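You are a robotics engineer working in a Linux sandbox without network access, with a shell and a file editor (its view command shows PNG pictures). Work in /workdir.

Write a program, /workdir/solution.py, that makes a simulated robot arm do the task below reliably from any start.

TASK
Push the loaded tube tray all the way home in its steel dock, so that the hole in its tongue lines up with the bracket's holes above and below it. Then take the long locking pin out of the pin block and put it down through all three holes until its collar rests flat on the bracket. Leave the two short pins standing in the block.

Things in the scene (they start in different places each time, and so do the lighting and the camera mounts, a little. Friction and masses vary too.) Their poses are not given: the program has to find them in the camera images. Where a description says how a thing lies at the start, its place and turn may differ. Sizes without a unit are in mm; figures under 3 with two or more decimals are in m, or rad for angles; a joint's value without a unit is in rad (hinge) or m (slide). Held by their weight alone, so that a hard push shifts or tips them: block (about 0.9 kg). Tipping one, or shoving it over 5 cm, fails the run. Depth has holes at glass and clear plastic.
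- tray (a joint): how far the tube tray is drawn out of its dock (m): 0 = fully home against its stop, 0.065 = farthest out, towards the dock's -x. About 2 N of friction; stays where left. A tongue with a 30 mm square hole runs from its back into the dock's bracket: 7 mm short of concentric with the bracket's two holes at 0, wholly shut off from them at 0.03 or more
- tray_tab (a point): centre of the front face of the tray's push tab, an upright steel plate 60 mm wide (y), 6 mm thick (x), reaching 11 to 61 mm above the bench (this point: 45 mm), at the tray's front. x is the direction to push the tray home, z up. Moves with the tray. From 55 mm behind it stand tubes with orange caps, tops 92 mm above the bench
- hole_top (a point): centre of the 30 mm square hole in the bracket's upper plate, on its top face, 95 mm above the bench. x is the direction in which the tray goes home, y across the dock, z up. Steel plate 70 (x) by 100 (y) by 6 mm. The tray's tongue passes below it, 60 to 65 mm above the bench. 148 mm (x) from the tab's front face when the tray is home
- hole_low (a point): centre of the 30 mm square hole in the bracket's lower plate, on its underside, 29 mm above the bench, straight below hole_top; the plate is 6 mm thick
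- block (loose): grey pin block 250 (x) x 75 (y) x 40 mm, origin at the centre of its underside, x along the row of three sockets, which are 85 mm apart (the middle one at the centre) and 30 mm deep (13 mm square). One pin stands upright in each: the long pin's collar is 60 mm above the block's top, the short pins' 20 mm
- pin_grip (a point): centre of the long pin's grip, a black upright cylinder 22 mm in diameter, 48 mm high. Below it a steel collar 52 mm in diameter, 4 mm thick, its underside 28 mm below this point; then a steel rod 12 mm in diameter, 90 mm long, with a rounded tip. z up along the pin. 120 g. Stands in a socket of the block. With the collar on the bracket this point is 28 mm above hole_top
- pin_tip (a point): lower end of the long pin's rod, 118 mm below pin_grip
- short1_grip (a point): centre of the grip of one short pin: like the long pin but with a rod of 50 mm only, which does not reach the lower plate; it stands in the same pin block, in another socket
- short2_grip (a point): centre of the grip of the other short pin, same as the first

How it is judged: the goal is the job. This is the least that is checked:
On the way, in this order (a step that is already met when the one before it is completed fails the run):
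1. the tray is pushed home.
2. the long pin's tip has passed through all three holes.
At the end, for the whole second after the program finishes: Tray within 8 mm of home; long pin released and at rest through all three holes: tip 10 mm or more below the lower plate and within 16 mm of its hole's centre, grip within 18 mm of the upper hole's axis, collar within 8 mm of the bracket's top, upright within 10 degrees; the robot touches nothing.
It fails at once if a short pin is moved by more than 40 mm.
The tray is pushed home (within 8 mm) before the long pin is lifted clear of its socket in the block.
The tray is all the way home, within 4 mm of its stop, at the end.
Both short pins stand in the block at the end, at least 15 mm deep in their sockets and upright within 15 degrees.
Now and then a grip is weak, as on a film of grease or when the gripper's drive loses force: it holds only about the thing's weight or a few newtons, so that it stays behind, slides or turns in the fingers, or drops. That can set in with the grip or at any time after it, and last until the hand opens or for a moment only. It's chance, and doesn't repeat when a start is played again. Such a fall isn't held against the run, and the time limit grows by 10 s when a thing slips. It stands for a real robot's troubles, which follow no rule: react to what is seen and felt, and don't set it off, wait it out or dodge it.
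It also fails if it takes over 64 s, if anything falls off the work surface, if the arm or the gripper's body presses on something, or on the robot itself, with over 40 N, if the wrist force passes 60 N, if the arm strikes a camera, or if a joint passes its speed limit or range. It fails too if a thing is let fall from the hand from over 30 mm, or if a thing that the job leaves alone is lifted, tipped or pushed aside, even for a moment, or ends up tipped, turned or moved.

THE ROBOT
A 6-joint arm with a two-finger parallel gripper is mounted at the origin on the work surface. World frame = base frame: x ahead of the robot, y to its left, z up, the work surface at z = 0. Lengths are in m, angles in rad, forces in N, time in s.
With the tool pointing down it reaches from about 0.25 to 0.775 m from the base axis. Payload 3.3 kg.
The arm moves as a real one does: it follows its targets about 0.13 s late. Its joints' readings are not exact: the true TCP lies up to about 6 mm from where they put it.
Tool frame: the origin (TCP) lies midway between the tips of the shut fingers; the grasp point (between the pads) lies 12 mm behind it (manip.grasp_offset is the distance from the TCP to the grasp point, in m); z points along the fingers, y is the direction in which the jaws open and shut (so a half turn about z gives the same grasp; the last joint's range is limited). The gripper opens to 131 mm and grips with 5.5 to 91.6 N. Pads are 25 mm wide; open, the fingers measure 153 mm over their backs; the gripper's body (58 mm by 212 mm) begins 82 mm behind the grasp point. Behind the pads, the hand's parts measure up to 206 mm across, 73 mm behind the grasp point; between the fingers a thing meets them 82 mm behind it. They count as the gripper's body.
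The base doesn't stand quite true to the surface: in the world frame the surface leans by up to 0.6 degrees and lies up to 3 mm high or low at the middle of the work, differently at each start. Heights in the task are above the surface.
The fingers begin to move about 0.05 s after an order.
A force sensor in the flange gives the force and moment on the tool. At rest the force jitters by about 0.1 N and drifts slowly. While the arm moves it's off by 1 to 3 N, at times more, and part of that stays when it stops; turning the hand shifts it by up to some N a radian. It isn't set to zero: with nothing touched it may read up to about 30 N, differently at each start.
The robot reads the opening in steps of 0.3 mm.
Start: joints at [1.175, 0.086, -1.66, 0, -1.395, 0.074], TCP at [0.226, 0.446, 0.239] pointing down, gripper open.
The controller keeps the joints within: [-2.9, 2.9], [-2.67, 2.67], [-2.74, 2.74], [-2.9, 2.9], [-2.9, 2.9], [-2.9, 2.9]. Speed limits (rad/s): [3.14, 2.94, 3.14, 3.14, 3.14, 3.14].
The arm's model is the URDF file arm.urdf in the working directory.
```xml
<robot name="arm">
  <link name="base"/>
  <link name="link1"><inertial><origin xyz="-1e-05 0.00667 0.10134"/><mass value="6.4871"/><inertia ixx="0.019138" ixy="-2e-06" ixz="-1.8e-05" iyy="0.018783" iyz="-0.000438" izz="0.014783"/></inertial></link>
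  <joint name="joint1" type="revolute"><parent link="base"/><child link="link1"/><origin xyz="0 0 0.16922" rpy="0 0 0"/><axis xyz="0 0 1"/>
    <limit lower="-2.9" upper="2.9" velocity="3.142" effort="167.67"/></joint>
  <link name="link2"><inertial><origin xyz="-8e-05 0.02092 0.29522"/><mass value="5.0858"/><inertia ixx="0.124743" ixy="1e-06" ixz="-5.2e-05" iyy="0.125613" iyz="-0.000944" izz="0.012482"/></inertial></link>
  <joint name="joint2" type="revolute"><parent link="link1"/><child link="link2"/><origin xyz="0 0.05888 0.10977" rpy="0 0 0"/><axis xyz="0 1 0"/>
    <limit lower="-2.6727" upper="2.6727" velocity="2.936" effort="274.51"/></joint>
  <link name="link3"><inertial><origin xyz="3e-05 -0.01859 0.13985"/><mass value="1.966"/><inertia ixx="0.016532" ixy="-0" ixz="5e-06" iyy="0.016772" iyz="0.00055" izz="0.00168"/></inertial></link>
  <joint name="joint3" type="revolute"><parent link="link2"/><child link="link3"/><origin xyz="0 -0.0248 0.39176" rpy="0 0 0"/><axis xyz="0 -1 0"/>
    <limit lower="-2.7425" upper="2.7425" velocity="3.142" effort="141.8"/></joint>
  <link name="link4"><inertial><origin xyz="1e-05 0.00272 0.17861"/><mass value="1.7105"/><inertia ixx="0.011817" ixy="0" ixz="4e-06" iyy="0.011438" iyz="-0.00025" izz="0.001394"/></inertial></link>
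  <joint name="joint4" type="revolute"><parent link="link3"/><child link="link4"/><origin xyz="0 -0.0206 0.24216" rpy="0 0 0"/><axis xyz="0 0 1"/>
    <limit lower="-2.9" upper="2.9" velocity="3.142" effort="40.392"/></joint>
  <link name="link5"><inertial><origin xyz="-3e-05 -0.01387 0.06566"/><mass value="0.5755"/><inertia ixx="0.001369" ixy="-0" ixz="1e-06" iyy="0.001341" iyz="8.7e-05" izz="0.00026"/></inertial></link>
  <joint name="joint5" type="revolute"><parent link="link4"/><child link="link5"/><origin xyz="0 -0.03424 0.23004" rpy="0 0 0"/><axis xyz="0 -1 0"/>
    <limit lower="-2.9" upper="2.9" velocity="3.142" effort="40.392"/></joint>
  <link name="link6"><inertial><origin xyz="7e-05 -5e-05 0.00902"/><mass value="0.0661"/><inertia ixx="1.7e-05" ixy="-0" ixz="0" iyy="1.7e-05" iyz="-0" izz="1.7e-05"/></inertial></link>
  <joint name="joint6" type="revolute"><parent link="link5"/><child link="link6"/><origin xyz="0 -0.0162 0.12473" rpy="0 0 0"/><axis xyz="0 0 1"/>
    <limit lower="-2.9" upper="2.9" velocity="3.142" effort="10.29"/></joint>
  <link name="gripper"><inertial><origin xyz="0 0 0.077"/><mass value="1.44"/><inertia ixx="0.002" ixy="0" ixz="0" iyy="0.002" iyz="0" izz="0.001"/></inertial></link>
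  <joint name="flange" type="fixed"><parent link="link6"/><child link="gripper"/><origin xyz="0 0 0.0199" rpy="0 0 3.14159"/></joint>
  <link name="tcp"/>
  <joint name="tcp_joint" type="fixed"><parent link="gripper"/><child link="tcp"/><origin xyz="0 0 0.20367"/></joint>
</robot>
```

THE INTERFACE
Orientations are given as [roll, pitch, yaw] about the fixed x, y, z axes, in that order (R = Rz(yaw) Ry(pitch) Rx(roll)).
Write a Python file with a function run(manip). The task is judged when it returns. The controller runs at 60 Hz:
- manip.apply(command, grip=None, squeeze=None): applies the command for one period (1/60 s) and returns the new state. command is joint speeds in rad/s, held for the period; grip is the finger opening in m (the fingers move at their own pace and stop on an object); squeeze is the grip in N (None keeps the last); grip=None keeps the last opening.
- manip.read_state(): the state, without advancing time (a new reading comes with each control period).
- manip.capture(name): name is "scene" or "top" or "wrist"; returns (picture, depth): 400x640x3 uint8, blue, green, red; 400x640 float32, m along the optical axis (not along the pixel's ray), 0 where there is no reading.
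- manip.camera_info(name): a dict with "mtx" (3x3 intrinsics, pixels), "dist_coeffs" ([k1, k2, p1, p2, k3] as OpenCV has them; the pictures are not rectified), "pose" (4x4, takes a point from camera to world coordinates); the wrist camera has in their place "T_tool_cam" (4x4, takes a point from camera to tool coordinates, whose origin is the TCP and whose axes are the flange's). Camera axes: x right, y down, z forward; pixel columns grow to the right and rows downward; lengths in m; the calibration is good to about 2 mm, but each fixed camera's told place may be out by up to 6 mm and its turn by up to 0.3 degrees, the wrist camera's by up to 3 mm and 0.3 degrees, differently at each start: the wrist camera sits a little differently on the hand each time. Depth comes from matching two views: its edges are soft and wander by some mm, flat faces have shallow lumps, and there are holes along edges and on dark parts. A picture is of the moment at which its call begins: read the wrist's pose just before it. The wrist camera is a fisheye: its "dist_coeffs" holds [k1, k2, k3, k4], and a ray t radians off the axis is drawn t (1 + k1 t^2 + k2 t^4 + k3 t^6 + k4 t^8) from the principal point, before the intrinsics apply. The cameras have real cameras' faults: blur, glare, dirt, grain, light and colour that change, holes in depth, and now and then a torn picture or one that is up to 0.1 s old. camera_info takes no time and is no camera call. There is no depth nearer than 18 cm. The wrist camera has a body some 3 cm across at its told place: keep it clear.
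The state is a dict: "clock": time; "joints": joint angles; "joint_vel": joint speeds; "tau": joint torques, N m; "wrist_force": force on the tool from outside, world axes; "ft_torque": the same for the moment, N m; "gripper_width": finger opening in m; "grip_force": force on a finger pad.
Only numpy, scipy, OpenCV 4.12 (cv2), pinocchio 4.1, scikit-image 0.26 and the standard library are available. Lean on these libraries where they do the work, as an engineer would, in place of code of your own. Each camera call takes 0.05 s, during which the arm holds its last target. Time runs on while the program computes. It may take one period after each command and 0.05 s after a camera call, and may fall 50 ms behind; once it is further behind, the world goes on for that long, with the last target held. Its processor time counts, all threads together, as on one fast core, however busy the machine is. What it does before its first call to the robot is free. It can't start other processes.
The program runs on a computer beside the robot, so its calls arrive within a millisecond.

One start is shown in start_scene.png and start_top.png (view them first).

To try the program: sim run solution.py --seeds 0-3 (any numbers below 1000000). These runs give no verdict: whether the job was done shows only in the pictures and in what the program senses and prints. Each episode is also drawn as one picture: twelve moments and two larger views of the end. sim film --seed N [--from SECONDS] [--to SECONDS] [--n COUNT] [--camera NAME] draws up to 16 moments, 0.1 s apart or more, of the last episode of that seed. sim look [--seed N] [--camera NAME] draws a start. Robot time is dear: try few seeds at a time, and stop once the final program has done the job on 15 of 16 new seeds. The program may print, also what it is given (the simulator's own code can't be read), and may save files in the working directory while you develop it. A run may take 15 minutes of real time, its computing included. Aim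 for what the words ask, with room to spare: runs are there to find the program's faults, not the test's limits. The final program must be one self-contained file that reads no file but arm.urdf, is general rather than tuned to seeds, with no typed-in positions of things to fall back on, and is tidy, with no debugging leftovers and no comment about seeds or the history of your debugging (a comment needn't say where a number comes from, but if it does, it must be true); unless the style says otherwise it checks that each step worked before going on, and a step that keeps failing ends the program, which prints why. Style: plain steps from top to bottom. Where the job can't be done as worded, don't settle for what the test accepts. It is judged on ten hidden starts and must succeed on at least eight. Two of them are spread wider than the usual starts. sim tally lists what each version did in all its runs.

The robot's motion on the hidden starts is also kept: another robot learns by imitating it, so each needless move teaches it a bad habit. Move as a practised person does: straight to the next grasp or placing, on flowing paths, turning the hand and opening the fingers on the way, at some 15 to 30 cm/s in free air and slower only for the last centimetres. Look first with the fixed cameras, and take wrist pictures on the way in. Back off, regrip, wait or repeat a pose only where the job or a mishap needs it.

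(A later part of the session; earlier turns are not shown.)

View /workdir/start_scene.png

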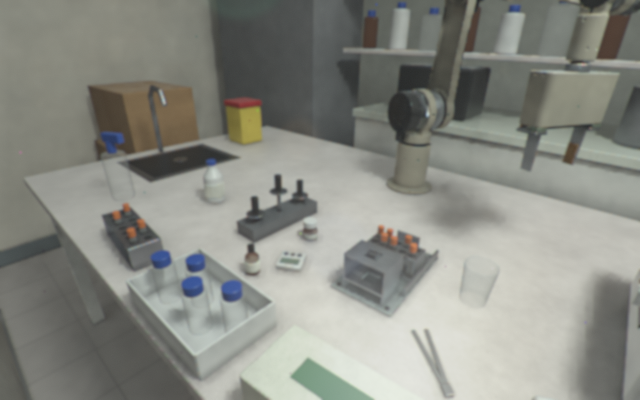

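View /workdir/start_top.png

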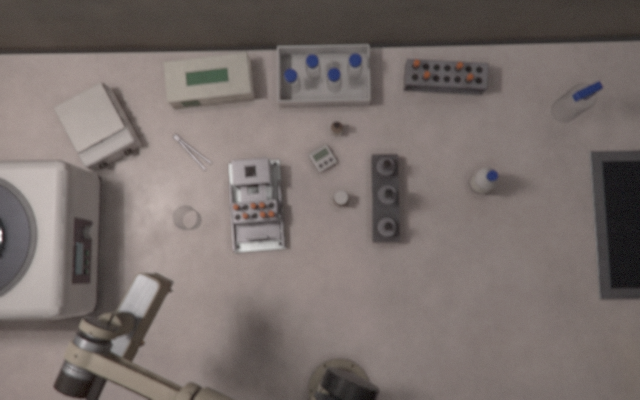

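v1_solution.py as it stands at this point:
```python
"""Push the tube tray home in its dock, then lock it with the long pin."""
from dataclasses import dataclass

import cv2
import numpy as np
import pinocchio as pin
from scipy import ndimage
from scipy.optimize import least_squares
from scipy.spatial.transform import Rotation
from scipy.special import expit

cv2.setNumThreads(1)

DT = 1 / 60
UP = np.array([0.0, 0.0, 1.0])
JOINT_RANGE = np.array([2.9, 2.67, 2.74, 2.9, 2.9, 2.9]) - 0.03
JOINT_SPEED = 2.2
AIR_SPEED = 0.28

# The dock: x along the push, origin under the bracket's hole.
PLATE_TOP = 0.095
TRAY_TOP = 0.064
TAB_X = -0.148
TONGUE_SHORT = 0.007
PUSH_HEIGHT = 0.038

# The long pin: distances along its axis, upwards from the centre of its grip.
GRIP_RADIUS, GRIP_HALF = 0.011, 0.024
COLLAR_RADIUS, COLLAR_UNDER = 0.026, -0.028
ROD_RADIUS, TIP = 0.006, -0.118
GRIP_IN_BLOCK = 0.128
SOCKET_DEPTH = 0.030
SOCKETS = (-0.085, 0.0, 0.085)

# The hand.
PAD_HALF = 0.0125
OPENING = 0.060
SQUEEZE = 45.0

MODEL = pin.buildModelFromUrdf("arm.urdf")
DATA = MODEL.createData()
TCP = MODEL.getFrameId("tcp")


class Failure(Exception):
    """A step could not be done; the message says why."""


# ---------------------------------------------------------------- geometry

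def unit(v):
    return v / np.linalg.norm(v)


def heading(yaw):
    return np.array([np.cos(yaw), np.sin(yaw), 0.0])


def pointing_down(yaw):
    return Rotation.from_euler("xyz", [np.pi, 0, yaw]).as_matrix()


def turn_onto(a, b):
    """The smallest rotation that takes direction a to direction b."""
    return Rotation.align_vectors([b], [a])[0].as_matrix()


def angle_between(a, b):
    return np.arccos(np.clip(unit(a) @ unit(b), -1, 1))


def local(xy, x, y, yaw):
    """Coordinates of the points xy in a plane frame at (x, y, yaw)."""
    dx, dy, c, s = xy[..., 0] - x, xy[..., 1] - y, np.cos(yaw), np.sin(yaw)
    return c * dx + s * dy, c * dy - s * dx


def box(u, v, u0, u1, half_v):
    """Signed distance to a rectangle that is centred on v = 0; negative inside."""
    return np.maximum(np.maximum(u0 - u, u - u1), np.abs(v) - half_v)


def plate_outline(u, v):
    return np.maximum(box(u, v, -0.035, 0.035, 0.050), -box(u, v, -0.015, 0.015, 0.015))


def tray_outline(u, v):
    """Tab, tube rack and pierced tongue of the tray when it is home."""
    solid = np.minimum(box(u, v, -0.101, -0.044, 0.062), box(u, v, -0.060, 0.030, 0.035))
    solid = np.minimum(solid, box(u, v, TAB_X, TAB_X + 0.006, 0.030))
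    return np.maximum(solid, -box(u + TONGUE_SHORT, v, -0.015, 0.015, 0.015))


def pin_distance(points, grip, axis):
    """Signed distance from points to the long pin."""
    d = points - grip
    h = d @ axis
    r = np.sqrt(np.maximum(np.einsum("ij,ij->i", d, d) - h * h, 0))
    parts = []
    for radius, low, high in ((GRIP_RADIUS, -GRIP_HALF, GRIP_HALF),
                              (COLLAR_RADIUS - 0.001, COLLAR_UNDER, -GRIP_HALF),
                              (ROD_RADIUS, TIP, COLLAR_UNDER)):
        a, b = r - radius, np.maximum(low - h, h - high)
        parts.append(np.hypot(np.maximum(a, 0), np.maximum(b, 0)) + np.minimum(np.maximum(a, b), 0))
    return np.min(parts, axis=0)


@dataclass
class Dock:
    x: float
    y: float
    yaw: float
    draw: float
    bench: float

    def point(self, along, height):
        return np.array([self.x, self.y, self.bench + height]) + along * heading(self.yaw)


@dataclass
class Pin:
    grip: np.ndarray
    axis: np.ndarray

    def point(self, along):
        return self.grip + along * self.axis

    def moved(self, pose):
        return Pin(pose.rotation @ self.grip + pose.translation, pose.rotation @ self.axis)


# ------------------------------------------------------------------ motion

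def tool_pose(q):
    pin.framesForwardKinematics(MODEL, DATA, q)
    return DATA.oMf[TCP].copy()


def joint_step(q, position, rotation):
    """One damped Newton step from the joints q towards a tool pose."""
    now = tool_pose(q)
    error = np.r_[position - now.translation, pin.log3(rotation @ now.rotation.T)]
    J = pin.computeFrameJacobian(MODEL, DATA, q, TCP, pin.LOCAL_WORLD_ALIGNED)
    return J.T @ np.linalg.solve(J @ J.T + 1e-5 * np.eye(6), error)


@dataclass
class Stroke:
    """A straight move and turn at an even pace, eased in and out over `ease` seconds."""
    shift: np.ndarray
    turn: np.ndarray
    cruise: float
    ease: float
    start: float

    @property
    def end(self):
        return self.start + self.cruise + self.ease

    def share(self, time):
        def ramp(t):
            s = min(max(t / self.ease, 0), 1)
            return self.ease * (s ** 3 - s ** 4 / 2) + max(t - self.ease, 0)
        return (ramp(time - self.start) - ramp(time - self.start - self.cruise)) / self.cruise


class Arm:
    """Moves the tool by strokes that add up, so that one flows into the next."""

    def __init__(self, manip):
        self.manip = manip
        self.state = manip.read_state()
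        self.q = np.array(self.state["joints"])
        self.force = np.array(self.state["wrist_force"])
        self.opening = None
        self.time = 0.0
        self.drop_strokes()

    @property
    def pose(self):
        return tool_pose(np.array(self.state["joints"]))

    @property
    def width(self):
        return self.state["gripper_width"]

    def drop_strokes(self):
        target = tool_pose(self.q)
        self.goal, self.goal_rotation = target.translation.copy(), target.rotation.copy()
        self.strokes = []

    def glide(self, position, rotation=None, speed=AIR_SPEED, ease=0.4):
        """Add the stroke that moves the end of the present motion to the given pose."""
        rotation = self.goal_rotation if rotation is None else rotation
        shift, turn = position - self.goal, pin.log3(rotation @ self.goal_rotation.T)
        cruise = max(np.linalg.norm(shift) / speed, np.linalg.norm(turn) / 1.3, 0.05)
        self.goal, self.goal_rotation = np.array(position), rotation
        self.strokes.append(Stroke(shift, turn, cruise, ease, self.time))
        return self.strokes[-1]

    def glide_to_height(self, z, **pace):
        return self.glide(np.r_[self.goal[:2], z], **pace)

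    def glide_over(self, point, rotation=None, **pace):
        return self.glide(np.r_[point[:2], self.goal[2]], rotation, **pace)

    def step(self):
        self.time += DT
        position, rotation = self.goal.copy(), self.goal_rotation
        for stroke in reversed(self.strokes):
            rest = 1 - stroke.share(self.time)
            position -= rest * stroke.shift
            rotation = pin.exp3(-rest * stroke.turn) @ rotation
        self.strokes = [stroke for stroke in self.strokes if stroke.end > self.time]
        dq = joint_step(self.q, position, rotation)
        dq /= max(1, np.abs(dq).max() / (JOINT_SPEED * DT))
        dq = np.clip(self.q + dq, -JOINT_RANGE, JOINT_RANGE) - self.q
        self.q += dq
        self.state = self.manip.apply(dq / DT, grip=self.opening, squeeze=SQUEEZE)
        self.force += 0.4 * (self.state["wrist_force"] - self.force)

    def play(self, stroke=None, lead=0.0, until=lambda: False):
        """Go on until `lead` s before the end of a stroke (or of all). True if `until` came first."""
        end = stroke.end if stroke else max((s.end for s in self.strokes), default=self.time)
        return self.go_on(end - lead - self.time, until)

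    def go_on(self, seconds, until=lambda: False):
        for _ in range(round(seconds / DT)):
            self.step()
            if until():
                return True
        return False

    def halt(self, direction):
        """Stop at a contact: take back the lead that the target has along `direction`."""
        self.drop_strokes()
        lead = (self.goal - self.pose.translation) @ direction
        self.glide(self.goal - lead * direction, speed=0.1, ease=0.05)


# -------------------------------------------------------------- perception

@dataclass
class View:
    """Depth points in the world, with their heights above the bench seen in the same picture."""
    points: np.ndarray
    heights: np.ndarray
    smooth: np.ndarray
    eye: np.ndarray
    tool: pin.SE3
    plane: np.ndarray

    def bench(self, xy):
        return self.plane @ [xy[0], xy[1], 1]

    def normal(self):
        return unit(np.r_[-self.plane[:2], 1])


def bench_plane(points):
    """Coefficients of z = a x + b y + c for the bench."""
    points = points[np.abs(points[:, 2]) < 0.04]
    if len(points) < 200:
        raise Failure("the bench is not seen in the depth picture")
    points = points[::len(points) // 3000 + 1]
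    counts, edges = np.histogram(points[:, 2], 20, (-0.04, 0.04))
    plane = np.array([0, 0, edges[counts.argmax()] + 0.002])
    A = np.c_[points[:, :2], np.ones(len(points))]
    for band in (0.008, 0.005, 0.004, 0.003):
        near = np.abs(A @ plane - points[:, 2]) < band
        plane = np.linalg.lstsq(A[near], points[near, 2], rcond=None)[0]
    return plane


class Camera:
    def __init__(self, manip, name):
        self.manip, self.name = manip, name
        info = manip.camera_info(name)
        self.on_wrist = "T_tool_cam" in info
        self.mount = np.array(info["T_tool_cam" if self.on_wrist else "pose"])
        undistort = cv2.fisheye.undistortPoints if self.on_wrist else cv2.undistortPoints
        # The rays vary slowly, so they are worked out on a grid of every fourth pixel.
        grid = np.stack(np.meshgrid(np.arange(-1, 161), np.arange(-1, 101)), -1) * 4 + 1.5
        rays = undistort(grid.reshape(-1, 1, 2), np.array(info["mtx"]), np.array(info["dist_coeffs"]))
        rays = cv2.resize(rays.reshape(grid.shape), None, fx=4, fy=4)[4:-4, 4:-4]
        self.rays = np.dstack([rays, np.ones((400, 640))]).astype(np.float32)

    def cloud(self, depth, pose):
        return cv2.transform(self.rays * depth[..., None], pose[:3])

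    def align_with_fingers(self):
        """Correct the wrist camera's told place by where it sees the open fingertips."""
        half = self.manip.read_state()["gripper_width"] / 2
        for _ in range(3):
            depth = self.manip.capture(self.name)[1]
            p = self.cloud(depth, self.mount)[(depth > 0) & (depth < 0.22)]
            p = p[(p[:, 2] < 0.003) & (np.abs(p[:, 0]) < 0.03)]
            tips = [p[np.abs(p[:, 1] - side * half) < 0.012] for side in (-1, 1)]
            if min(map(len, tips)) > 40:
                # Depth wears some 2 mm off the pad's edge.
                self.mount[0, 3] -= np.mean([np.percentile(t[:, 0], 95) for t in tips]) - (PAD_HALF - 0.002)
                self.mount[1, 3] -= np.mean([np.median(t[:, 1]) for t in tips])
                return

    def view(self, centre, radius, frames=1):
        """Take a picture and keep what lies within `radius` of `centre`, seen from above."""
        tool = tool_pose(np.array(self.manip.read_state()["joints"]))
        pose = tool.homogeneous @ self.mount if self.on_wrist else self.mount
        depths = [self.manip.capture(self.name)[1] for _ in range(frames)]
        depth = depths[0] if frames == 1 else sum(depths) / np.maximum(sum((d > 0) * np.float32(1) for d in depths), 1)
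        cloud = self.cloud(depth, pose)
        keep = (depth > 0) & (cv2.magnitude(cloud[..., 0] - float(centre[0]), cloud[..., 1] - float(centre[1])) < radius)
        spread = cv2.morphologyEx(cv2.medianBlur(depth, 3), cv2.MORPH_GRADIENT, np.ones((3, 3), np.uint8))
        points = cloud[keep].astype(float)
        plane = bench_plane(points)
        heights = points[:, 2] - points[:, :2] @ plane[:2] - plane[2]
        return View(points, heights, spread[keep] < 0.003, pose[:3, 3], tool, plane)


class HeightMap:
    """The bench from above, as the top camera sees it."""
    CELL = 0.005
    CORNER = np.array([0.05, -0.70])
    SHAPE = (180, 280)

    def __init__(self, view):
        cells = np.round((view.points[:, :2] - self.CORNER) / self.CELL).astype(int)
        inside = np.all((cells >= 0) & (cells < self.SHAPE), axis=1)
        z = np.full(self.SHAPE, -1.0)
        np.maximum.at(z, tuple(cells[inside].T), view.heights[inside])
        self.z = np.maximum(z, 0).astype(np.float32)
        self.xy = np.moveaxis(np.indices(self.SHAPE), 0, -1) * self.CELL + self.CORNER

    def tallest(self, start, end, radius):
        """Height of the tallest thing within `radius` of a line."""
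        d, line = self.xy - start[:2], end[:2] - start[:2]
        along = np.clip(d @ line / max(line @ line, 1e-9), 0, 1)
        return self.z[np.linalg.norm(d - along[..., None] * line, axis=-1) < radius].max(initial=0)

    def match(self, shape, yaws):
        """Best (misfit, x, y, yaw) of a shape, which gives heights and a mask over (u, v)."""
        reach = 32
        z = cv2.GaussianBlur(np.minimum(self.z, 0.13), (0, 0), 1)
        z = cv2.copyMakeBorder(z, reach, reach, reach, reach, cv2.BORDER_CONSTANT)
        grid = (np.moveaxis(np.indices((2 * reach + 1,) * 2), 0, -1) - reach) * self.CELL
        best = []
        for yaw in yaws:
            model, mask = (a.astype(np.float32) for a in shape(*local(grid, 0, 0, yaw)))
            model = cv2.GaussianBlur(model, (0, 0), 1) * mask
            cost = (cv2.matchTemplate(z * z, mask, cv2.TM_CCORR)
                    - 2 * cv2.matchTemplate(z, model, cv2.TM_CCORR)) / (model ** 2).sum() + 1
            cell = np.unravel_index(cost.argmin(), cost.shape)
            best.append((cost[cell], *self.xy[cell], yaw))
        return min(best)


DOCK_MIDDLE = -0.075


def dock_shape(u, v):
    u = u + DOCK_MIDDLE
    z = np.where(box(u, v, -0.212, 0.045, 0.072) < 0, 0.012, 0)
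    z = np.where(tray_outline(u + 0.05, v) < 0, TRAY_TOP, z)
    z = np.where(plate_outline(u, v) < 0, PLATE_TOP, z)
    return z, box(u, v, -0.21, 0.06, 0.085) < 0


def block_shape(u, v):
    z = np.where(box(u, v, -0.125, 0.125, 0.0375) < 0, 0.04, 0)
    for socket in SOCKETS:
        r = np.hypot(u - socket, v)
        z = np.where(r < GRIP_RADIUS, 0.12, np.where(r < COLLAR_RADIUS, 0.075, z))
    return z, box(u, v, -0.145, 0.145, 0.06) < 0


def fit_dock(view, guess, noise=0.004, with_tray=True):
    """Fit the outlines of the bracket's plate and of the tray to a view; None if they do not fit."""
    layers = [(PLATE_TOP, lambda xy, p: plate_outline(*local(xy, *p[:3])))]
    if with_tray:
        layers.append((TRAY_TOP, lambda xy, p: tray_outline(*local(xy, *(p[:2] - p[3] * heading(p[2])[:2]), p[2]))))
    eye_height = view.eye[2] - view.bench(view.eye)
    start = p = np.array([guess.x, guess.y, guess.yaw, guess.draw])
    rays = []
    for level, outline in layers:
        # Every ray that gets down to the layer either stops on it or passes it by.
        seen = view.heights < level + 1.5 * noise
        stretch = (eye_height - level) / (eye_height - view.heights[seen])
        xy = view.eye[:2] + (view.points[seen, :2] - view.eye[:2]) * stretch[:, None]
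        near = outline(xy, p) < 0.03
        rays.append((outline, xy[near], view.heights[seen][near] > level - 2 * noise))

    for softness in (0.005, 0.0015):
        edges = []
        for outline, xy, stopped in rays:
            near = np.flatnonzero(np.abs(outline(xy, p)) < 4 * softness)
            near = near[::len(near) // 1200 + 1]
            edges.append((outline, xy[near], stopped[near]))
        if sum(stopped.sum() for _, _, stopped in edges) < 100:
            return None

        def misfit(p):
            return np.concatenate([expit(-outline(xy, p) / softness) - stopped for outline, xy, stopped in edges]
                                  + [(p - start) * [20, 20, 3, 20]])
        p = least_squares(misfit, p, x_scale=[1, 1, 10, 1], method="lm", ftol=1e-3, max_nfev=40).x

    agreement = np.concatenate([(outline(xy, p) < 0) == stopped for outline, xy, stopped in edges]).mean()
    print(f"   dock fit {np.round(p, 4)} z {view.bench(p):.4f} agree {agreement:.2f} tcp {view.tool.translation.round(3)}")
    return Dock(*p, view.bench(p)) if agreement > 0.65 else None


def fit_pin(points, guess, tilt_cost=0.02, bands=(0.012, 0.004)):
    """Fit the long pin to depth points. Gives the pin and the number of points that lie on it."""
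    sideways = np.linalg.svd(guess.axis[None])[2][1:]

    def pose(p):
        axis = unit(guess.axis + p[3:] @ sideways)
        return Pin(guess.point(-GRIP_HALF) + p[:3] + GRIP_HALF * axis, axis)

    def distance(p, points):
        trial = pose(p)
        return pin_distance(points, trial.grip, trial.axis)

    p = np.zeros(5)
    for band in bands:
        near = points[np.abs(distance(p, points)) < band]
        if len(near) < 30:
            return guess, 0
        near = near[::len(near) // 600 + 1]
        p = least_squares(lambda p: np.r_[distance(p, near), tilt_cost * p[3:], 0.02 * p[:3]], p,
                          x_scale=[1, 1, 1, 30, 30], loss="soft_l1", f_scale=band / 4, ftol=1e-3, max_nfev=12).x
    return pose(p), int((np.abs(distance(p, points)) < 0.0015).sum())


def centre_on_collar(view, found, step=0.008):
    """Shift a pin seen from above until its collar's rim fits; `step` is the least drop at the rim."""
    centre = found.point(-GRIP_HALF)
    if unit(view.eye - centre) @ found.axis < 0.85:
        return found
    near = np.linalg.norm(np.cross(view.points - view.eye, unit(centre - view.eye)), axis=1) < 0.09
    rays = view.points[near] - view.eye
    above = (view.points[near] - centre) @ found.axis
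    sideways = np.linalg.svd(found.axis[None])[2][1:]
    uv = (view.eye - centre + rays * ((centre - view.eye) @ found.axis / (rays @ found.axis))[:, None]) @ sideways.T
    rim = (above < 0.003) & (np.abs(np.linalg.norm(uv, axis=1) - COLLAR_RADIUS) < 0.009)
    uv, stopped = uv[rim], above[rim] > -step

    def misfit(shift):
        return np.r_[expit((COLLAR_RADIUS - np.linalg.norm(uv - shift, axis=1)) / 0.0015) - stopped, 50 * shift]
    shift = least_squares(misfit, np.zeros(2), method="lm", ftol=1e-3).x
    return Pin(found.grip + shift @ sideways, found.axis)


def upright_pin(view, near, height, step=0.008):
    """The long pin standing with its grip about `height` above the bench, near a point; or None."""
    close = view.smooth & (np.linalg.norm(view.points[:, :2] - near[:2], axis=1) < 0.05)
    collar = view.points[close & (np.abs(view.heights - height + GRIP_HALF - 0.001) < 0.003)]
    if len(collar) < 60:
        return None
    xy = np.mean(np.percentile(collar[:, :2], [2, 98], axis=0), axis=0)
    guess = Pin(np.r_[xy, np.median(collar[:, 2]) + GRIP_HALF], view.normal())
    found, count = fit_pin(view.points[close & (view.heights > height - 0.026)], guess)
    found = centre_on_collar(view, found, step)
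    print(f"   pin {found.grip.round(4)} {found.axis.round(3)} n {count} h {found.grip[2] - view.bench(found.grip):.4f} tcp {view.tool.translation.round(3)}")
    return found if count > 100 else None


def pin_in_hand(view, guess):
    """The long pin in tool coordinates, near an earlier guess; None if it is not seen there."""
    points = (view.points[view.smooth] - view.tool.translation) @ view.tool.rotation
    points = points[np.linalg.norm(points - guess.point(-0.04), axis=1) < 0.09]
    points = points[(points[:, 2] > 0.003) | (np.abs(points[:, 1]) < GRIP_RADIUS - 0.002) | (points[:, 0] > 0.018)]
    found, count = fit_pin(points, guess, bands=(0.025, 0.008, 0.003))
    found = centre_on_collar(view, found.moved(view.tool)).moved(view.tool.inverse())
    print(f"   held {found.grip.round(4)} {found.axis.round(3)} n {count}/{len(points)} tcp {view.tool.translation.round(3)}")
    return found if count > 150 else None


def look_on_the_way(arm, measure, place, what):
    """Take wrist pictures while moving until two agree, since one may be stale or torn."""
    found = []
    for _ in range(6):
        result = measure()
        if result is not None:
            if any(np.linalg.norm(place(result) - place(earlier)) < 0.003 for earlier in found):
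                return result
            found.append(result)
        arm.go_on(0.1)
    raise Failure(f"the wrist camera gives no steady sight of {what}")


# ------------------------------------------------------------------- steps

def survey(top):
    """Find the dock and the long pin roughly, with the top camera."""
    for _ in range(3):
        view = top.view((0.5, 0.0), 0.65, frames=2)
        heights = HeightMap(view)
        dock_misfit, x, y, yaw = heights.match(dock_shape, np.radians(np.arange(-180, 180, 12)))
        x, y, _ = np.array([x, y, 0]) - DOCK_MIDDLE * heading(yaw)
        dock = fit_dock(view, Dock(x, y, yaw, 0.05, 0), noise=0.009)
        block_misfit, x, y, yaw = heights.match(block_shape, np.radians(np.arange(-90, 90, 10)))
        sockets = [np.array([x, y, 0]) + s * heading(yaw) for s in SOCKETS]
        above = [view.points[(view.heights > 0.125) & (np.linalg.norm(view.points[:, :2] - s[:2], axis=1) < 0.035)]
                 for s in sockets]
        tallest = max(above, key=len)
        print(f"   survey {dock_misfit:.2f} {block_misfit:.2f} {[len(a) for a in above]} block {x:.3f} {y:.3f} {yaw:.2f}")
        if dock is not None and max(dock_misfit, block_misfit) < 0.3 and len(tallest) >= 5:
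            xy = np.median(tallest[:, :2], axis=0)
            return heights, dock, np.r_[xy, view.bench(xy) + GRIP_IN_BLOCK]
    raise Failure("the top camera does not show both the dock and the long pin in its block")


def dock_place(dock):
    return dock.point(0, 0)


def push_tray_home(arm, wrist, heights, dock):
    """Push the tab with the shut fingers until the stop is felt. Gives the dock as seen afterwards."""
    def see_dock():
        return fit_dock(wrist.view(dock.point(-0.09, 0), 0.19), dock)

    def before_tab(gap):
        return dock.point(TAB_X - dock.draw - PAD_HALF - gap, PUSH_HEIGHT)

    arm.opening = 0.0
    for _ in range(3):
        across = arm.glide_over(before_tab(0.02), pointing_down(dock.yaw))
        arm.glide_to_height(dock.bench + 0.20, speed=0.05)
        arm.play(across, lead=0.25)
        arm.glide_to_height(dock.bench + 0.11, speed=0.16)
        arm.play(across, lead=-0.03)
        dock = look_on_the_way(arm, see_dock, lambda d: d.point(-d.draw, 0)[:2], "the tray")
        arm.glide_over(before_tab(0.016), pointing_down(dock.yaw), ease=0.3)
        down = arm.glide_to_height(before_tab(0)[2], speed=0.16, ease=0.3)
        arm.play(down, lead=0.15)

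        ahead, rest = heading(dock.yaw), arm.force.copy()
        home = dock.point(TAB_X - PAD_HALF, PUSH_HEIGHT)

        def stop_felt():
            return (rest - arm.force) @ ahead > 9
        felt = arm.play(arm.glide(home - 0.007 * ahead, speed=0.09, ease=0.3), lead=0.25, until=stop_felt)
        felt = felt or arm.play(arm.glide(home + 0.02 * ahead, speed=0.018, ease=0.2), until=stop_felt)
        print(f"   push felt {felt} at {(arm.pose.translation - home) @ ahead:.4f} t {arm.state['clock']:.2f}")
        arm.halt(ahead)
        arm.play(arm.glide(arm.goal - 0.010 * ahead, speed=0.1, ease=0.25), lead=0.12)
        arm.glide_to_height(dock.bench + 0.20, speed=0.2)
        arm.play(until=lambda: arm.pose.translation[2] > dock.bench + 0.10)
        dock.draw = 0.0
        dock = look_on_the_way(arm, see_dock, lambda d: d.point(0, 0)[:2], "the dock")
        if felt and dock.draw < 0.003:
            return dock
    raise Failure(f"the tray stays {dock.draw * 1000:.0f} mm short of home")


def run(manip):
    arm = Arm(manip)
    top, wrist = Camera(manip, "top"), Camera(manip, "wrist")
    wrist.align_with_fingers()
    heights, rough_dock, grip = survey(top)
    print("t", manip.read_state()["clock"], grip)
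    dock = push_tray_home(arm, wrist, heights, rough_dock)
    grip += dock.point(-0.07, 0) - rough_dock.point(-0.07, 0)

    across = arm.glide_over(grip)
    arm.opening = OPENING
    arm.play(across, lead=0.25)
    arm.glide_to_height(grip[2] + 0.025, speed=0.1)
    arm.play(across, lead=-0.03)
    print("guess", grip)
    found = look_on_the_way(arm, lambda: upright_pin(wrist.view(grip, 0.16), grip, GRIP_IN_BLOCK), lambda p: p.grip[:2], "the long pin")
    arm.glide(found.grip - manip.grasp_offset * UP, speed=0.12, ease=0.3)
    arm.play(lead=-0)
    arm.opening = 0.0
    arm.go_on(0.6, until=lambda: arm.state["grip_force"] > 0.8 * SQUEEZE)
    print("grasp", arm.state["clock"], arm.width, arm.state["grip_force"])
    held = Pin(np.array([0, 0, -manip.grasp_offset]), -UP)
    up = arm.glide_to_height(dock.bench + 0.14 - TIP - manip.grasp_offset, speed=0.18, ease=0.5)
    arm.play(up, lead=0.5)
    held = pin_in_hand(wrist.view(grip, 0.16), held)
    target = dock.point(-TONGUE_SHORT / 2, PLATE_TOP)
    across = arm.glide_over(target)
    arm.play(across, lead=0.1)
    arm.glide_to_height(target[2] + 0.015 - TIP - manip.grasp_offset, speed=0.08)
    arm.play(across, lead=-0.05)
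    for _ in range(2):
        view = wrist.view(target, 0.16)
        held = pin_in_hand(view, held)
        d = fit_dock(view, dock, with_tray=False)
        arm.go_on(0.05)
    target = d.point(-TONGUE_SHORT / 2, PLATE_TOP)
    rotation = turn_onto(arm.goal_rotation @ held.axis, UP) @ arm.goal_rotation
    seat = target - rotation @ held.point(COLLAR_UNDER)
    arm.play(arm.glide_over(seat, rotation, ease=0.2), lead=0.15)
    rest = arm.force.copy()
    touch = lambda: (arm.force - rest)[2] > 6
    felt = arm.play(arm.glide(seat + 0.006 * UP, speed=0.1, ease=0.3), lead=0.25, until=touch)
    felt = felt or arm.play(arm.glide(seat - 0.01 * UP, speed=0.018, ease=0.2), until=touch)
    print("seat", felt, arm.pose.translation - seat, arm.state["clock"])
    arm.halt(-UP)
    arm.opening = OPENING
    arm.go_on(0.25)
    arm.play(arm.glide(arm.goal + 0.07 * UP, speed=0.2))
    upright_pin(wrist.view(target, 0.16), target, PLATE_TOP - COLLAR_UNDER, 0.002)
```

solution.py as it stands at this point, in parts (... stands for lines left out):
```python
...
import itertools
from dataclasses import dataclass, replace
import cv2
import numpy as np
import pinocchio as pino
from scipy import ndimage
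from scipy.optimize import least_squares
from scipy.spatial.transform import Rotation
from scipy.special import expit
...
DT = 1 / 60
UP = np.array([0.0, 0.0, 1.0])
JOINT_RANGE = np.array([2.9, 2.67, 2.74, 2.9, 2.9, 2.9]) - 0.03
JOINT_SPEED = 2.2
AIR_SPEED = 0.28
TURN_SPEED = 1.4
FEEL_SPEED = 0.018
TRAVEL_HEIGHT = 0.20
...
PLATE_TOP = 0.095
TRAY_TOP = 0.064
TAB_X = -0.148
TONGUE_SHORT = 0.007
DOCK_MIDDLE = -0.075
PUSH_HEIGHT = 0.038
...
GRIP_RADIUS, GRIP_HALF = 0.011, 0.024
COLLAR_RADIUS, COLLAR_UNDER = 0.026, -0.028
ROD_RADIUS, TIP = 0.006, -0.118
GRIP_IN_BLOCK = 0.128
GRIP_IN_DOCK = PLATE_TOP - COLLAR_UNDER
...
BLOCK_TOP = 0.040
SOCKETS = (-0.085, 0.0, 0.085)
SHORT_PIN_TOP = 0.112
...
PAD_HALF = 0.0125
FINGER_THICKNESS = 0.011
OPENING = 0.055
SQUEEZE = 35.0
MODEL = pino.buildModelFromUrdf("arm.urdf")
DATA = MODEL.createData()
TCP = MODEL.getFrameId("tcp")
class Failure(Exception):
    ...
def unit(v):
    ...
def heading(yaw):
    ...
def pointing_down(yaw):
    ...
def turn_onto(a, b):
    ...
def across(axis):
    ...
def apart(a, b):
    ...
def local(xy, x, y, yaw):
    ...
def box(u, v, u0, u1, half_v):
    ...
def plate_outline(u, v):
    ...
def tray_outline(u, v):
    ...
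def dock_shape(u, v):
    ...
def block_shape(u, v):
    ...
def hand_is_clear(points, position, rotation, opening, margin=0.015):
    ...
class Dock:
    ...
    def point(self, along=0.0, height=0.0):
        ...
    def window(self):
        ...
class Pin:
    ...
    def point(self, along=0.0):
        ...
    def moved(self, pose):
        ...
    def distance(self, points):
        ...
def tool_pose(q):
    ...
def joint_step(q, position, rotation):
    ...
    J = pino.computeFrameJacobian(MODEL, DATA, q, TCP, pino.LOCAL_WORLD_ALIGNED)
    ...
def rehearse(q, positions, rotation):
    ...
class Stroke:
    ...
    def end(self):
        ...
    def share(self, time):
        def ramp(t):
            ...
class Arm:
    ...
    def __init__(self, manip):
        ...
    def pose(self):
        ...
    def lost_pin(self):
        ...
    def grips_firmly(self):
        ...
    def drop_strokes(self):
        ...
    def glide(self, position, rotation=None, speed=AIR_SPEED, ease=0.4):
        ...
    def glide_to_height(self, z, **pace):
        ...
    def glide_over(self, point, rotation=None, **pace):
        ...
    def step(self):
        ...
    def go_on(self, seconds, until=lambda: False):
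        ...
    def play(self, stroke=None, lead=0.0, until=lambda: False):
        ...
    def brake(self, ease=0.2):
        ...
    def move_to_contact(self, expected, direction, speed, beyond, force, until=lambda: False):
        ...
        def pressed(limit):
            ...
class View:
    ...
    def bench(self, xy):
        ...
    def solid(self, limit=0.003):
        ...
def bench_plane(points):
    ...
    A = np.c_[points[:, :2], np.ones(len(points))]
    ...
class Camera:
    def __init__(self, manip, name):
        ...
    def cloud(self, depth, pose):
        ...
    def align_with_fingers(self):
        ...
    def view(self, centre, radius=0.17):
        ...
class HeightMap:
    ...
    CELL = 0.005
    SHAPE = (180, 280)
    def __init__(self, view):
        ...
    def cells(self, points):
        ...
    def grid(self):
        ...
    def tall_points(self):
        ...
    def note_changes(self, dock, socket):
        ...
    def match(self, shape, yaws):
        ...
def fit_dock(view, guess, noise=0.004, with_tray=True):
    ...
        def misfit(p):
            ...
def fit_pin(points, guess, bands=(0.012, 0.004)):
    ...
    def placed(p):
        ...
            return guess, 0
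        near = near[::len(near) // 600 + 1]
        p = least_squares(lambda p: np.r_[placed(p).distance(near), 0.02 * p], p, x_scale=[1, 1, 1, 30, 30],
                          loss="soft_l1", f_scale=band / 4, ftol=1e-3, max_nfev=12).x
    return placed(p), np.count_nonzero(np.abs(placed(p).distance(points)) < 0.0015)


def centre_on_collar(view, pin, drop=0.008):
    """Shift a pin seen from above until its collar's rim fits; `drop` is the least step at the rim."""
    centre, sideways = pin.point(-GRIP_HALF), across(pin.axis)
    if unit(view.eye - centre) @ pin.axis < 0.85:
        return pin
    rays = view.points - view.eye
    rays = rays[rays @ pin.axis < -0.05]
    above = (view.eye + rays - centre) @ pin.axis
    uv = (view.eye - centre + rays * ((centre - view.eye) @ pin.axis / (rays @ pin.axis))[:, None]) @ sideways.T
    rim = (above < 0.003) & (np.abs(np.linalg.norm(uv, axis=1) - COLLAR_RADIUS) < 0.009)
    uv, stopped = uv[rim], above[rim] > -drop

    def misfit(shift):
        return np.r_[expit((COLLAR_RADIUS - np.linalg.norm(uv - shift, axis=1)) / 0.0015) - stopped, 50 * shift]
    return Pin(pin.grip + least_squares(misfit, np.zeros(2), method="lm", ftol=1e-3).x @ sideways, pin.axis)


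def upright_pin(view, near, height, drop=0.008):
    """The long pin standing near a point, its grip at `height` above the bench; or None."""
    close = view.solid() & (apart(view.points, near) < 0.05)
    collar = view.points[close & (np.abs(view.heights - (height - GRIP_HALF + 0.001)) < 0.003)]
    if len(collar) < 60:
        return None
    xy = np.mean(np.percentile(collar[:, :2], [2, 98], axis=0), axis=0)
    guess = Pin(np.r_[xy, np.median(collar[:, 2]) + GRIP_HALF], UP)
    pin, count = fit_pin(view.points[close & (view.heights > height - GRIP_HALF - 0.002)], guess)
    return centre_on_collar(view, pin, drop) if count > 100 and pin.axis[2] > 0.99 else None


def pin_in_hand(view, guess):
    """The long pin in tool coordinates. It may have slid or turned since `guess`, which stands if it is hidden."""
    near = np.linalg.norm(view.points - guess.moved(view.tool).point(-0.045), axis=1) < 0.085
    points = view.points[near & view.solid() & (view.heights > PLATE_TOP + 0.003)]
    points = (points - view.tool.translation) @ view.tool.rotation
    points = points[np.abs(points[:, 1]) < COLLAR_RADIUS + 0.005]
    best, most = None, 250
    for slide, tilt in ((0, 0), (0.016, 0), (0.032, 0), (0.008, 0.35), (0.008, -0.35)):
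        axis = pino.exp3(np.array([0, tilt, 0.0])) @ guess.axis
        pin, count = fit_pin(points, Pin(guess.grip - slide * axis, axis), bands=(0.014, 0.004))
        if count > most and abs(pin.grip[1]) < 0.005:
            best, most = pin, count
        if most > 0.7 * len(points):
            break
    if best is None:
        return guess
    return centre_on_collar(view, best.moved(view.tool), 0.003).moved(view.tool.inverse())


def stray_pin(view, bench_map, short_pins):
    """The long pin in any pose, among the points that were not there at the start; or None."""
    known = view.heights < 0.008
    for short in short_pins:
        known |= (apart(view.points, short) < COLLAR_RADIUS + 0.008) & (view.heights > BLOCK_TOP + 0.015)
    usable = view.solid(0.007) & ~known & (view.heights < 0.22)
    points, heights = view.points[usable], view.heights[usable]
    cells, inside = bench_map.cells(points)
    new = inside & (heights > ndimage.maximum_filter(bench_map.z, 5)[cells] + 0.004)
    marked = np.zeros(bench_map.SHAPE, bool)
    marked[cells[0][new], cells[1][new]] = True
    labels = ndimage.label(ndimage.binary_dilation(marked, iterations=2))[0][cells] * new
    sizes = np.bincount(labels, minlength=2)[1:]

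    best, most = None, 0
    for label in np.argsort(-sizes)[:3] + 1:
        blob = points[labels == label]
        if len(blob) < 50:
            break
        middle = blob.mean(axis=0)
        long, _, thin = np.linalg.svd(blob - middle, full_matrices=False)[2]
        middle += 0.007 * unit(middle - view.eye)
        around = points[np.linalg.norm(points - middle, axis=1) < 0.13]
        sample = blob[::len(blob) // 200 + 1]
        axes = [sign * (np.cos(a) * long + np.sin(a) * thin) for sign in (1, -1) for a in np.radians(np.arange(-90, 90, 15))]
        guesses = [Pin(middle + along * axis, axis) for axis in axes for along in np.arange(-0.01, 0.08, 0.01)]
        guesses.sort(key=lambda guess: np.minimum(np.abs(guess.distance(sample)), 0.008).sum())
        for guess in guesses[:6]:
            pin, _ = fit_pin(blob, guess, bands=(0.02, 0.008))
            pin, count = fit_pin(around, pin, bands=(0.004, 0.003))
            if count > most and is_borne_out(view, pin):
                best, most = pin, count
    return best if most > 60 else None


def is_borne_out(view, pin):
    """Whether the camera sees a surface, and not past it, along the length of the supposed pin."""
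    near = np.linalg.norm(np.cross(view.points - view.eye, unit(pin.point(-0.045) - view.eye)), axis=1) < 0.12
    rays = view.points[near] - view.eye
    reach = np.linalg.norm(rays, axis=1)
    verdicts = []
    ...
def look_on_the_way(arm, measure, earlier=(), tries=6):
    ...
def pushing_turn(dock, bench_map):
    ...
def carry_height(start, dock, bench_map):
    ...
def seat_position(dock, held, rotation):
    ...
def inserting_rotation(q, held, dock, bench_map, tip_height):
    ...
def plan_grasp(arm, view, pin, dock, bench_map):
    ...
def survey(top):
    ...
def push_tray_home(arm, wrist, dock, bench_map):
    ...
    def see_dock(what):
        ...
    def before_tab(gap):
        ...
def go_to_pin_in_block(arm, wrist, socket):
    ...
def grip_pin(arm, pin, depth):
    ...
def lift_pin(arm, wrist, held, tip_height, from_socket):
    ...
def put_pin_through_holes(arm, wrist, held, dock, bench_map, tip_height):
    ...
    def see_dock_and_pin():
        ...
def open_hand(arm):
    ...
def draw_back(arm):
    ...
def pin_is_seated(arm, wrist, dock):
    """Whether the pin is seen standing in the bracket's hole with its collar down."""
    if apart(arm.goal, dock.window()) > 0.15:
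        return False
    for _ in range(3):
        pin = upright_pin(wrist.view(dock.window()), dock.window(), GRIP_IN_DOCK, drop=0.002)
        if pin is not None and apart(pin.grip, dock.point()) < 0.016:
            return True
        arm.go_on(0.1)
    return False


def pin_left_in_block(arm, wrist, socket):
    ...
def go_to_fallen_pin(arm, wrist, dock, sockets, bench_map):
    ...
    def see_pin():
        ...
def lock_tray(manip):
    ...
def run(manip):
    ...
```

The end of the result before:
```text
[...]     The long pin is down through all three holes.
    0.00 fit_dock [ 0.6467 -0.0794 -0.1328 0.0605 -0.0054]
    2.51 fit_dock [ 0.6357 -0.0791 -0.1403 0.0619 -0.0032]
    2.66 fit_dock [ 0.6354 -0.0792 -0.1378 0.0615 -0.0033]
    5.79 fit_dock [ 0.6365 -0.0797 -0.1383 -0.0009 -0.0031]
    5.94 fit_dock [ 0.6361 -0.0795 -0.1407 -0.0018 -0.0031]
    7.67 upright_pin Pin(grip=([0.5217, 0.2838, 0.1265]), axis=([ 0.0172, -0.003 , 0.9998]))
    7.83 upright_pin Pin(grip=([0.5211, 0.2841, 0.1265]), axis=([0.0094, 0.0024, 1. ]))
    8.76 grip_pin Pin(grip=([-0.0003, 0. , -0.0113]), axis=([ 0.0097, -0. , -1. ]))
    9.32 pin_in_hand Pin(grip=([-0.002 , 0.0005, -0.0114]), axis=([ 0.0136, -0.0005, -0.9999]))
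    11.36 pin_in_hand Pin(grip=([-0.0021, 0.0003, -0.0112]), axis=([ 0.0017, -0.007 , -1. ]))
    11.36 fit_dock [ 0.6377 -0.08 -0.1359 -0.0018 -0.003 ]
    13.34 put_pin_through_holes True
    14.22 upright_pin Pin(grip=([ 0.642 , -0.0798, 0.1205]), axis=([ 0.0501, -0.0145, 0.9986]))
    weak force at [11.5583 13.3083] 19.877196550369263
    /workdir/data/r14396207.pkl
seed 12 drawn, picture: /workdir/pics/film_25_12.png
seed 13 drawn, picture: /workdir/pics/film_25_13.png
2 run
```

```bash
cd /workdir; python - <<'E'
s=open('solution.py').read()
s=s.replace('''def centre_on_collar(view, pin, drop=0.008):
    """Shift a pin seen from above until its collar's rim fits; `drop` is the least step at the rim."""''','''def centre_on_collar(view, pin):
    """Shift a pin seen from above until the rim of its collar fits the step in depth."""''')
s=s.replace("    uv, stopped = uv[rim], above[rim] > -drop\n","    half_step = np.clip((centre[2] - view.bench(centre) - PLATE_TOP) / 2, 0.002, 0.012)\n    uv, stopped = uv[rim], above[rim] > -half_step\n")
s=s.replace("height, drop=0.008)","height)").replace("(view, pin, drop)","(view, pin)").replace("view.tool), 0.003)","view.tool))").replace(", drop=0.002)",")")
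open('solution.py','w').write(s)
E
t(){ echo "{\"trace\":\"upright_pin pin_in_hand grip_pin stray_pin plan_grasp put_pin_through_holes\",$2}" > fault.json; echo "== $2"; sim run rec.py --seeds $1 | grep -v -e printed -e '1 run'; }
t 14 '"at":0.05,"ticks":50'; t 15 '"at":0.25,"ticks":6'; t 16 '"at":1.6,"ticks":25'
```

```text
== "at":0.05,"ticks":50
seed 14: ran (18.27 s, 0.12 s of it while the program computed)
  peaks (forces smoothed over 0.04 s; joint_speed as a share of its limit): {'wrist_N': 16.49, 'joint_speed': 0.23}
    The tray is home.
    The grip is weak: standing the pin back in its socket.
    The pin is not in the hand.
    The long pin is down through all three holes.
    7.94 upright_pin Pin(grip=([0.6052, 0.2609, 0.1243]), axis=([ 0.0037, -0.0015, 1. ]))
    8.09 upright_pin Pin(grip=([0.6045, 0.2607, 0.1243]), axis=([-0.0001, 0.0009, 1. ]))
    9.04 grip_pin Pin(grip=([-0.0003, 0. , -0.0112]), axis=([ 0.0006, -0. , -1. ]))
    9.61 pin_in_hand Pin(grip=([-0.0047, -0.0009, 0.0242]), axis=([-0.0367, -0.0073, -0.9993]))
    10.11 pin_in_hand Pin(grip=([-0.0067, -0.001 , 0.0513]), axis=([-0.0218, -0.0161, -0.9996]))
    10.47 upright_pin Pin(grip=([0.6009, 0.2614, 0.1242]), axis=([-0.0262, 0.0063, 0.9996]))
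    10.62 upright_pin Pin(grip=([0.6006, 0.2613, 0.1241]), axis=([-0.0276, 0.0078, 0.9996]))
    11.54 grip_pin Pin(grip=([-0.0001, -0. , -0.0115]), axis=([-0.0253, -0. , -0.9997]))
    12.11 pin_in_hand Pin(grip=([-0.0003, -0.0007, -0.0109]), axis=([-0.0576, -0.0022, -0.9983]))
    14.01 pin_in_hand Pin(grip=([-0.0002, -0.0006, -0.0109]), axis=([-0.0585, -0.0066, -0.9983]))
    16.04 put_pin_through_holes True
    16.93 upright_pin Pin(grip=([ 0.7032, -0.0571, 0.1219]), axis=([ 0.0425, -0.0052, 0.9991]))
    weak force at [10.075 11.525] 0.0
    /workdir/data/r14443611.pkl
seed 14 drawn, picture: /workdir/pics/film_26_14.png
== "at":0.25,"ticks":6
seed 15: ran (19.57 s, 0.12 s of it while the program computed)
  peaks (forces smoothed over 0.04 s; joint_speed as a share of its limit): {'wrist_N': 13.93, 'joint_speed': 0.33}
    The tray is home.
    The grip is weak: standing the pin back in its socket.
    The pin is not in the hand.
    The long pin is down through all three holes.
    7.92 upright_pin Pin(grip=([ 0.535 , -0.3315, 0.1214]), axis=([ 0.0125, -0.0163, 0.9998]))
    8.07 upright_pin Pin(grip=([ 0.5348, -0.3319, 0.1213]), axis=([-0.0024, -0.0148, 0.9999]))
    9.00 grip_pin Pin(grip=([-0.0003, -0. , -0.011 ]), axis=([ 0.0023, 0. , -1. ]))
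    9.57 pin_in_hand Pin(grip=([-0.0005, -0.0008, -0.0053]), axis=([-0.0226, 0.0053, -0.9997]))
    10.67 pin_in_hand Pin(grip=([-0.0011, -0.001 , -0.0056]), axis=([ 0.0027, 0.0038, -1. ]))
    11.02 upright_pin Pin(grip=([ 0.5365, -0.3304, 0.1214]), axis=([ 0.0195, -0.0014, 0.9998]))
    11.17 upright_pin Pin(grip=([ 0.5367, -0.3262, 0.1215]), axis=([0.0272, 0.0317, 0.9991]))
    11.32 upright_pin Pin(grip=([ 0.5366, -0.3263, 0.1215]), axis=([0.0248, 0.0325, 0.9992]))
    11.97 grip_pin Pin(grip=([ 0. , -0. , -0.011]), axis=([ 0.0159, -0. , -0.9999]))
    12.55 pin_in_hand Pin(grip=([-0.0002, -0.0001, -0.0108]), axis=([ 0.0065, -0.0218, -0.9997]))
    15.55 pin_in_hand Pin(grip=([-0.0002, -0.0005, -0.0108]), axis=([ 0.0059, -0.0213, -0.9998]))
    17.33 put_pin_through_holes True
    18.22 upright_pin Pin(grip=([0.6329, 0.3151, 0.1223]), axis=([0.009 , 0.0234, 0.9997]))
    weak force at [ 9.4167 11.95  ] 0.0
    /workdir/data/r14472453.pkl
seed 15 drawn, picture: /workdir/pics/film_27_15.png
== "at":1.6,"ticks":25
seed 16: ran (35.08 s, 0.95 s of it while the program computed)
  peaks (forces smoothed over 0.04 s; joint_speed as a share of its limit): {'wrist_N': 17.29, 'joint_speed': 0.64}
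    The tray is home.
    The pin is not in the hand.
    The long pin is down through all three holes.
    8.38 upright_pin Pin(grip=([0.3705, 0.2717, 0.1286]), axis=([0.0056, 0.0106, 0.9999]))
    8.53 upright_pin Pin(grip=([0.3706, 0.2715, 0.1286]), axis=([0.0075, 0.0094, 0.9999]))
    9.47 grip_pin Pin(grip=([-0.0003, 0. , -0.0111]), axis=([ 0.0071, -0. , -1. ]))
    10.03 pin_in_hand Pin(grip=([-0.0001, 0.0003, -0.0112]), axis=([ 0.0134, -0.0022, -0.9999]))
    11.60 put_pin_through_holes False
    13.53 stray_pin Pin(grip=([0.5297, 0.021 , 0.0323]), axis=([ 0.5423, -0.8115, 0.2176]))
    13.53 stray_pin Pin(grip=([0.5291, 0.0216, 0.0322]), axis=([ 0.5386, -0.8143, 0.2165]))
    13.53 plan_grasp (([[-0.6255, 0.7748, -0.0925], [ 0.6441, 0.5796, 0.4992], [ 0.4404, 0.2527, -0.8615]]), 0.0115)
    18.02 grip_pin Pin(grip=([ 0.0002, -0. , -0.0112]), axis=([-0.7631, 0. , -0.6463]))
    19.06 pin_in_hand Pin(grip=([-0. , -0. , -0.0111]), axis=([-0.7621, 0.006 , -0.6474]))
    20.81 pin_in_hand Pin(grip=([ 0.0001, 0.0003, -0.0111]), axis=([-0.7625, 0.0089, -0.647 ]))
    22.31 pin_in_hand Pin(grip=([ 0.0001, 0.0004, -0.0114]), axis=([-0.7576, 0.0082, -0.6527]))
    22.31 put_pin_through_holes True
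    23.24 upright_pin Pin(grip=([ 0.6474, -0.1532, 0.1247]), axis=([-0.0081, -0.0201, 0.9998]))
    23.39 upright_pin Pin(grip=([ 0.647 , -0.1537, 0.1248]), axis=([ 0.0071, -0.0159, 0.9998]))
    23.54 upright_pin Pin(grip=([ 0.647 , -0.1536, 0.125 ]), axis=([-0.0088, -0.0213, 0.9997]))
    26.32 stray_pin Pin(grip=([ 0.6586, -0.1669, 0.1249]), axis=([-0.0084, -0.0152, 0.9998]))
    26.32 stray_pin Pin(grip=([ 0.6583, -0.1671, 0.1249]), axis=([-0.0032, -0.0182, 0.9998]))
    26.32 plan_grasp (([[ 0.9849, -0.1731, 0.0032], [-0.1731, -0.9847, 0.0182], [-0. , -0.0185, -0.9998]]), 0.0115)
    29.40 grip_pin Pin(grip=([-0.0003, -0. , -0.0111]), axis=([ 0.0098, -0. , -1. ]))
    30.47 pin_in_hand Pin(grip=([-0.0076, -0. , -0.0113]), axis=([-0.0002, 0.0058, -1. ]))
    30.97 pin_in_hand Pin(grip=([-0.0078, 0. , -0.0111]), axis=([-0.0153, 0.0044, -0.9999]))
    32.75 put_pin_through_holes True
    33.63 upright_pin Pin(grip=([ 0.6663, -0.1689, 0.1251]), axis=([ 0.0449, -0.0072, 0.999 ]))
    weak force at [11.5667 29.3833] 0.0
    /workdir/data/r14512789.pkl
seed 16 drawn, picture: /workdir/pics/film_28_16.png
```

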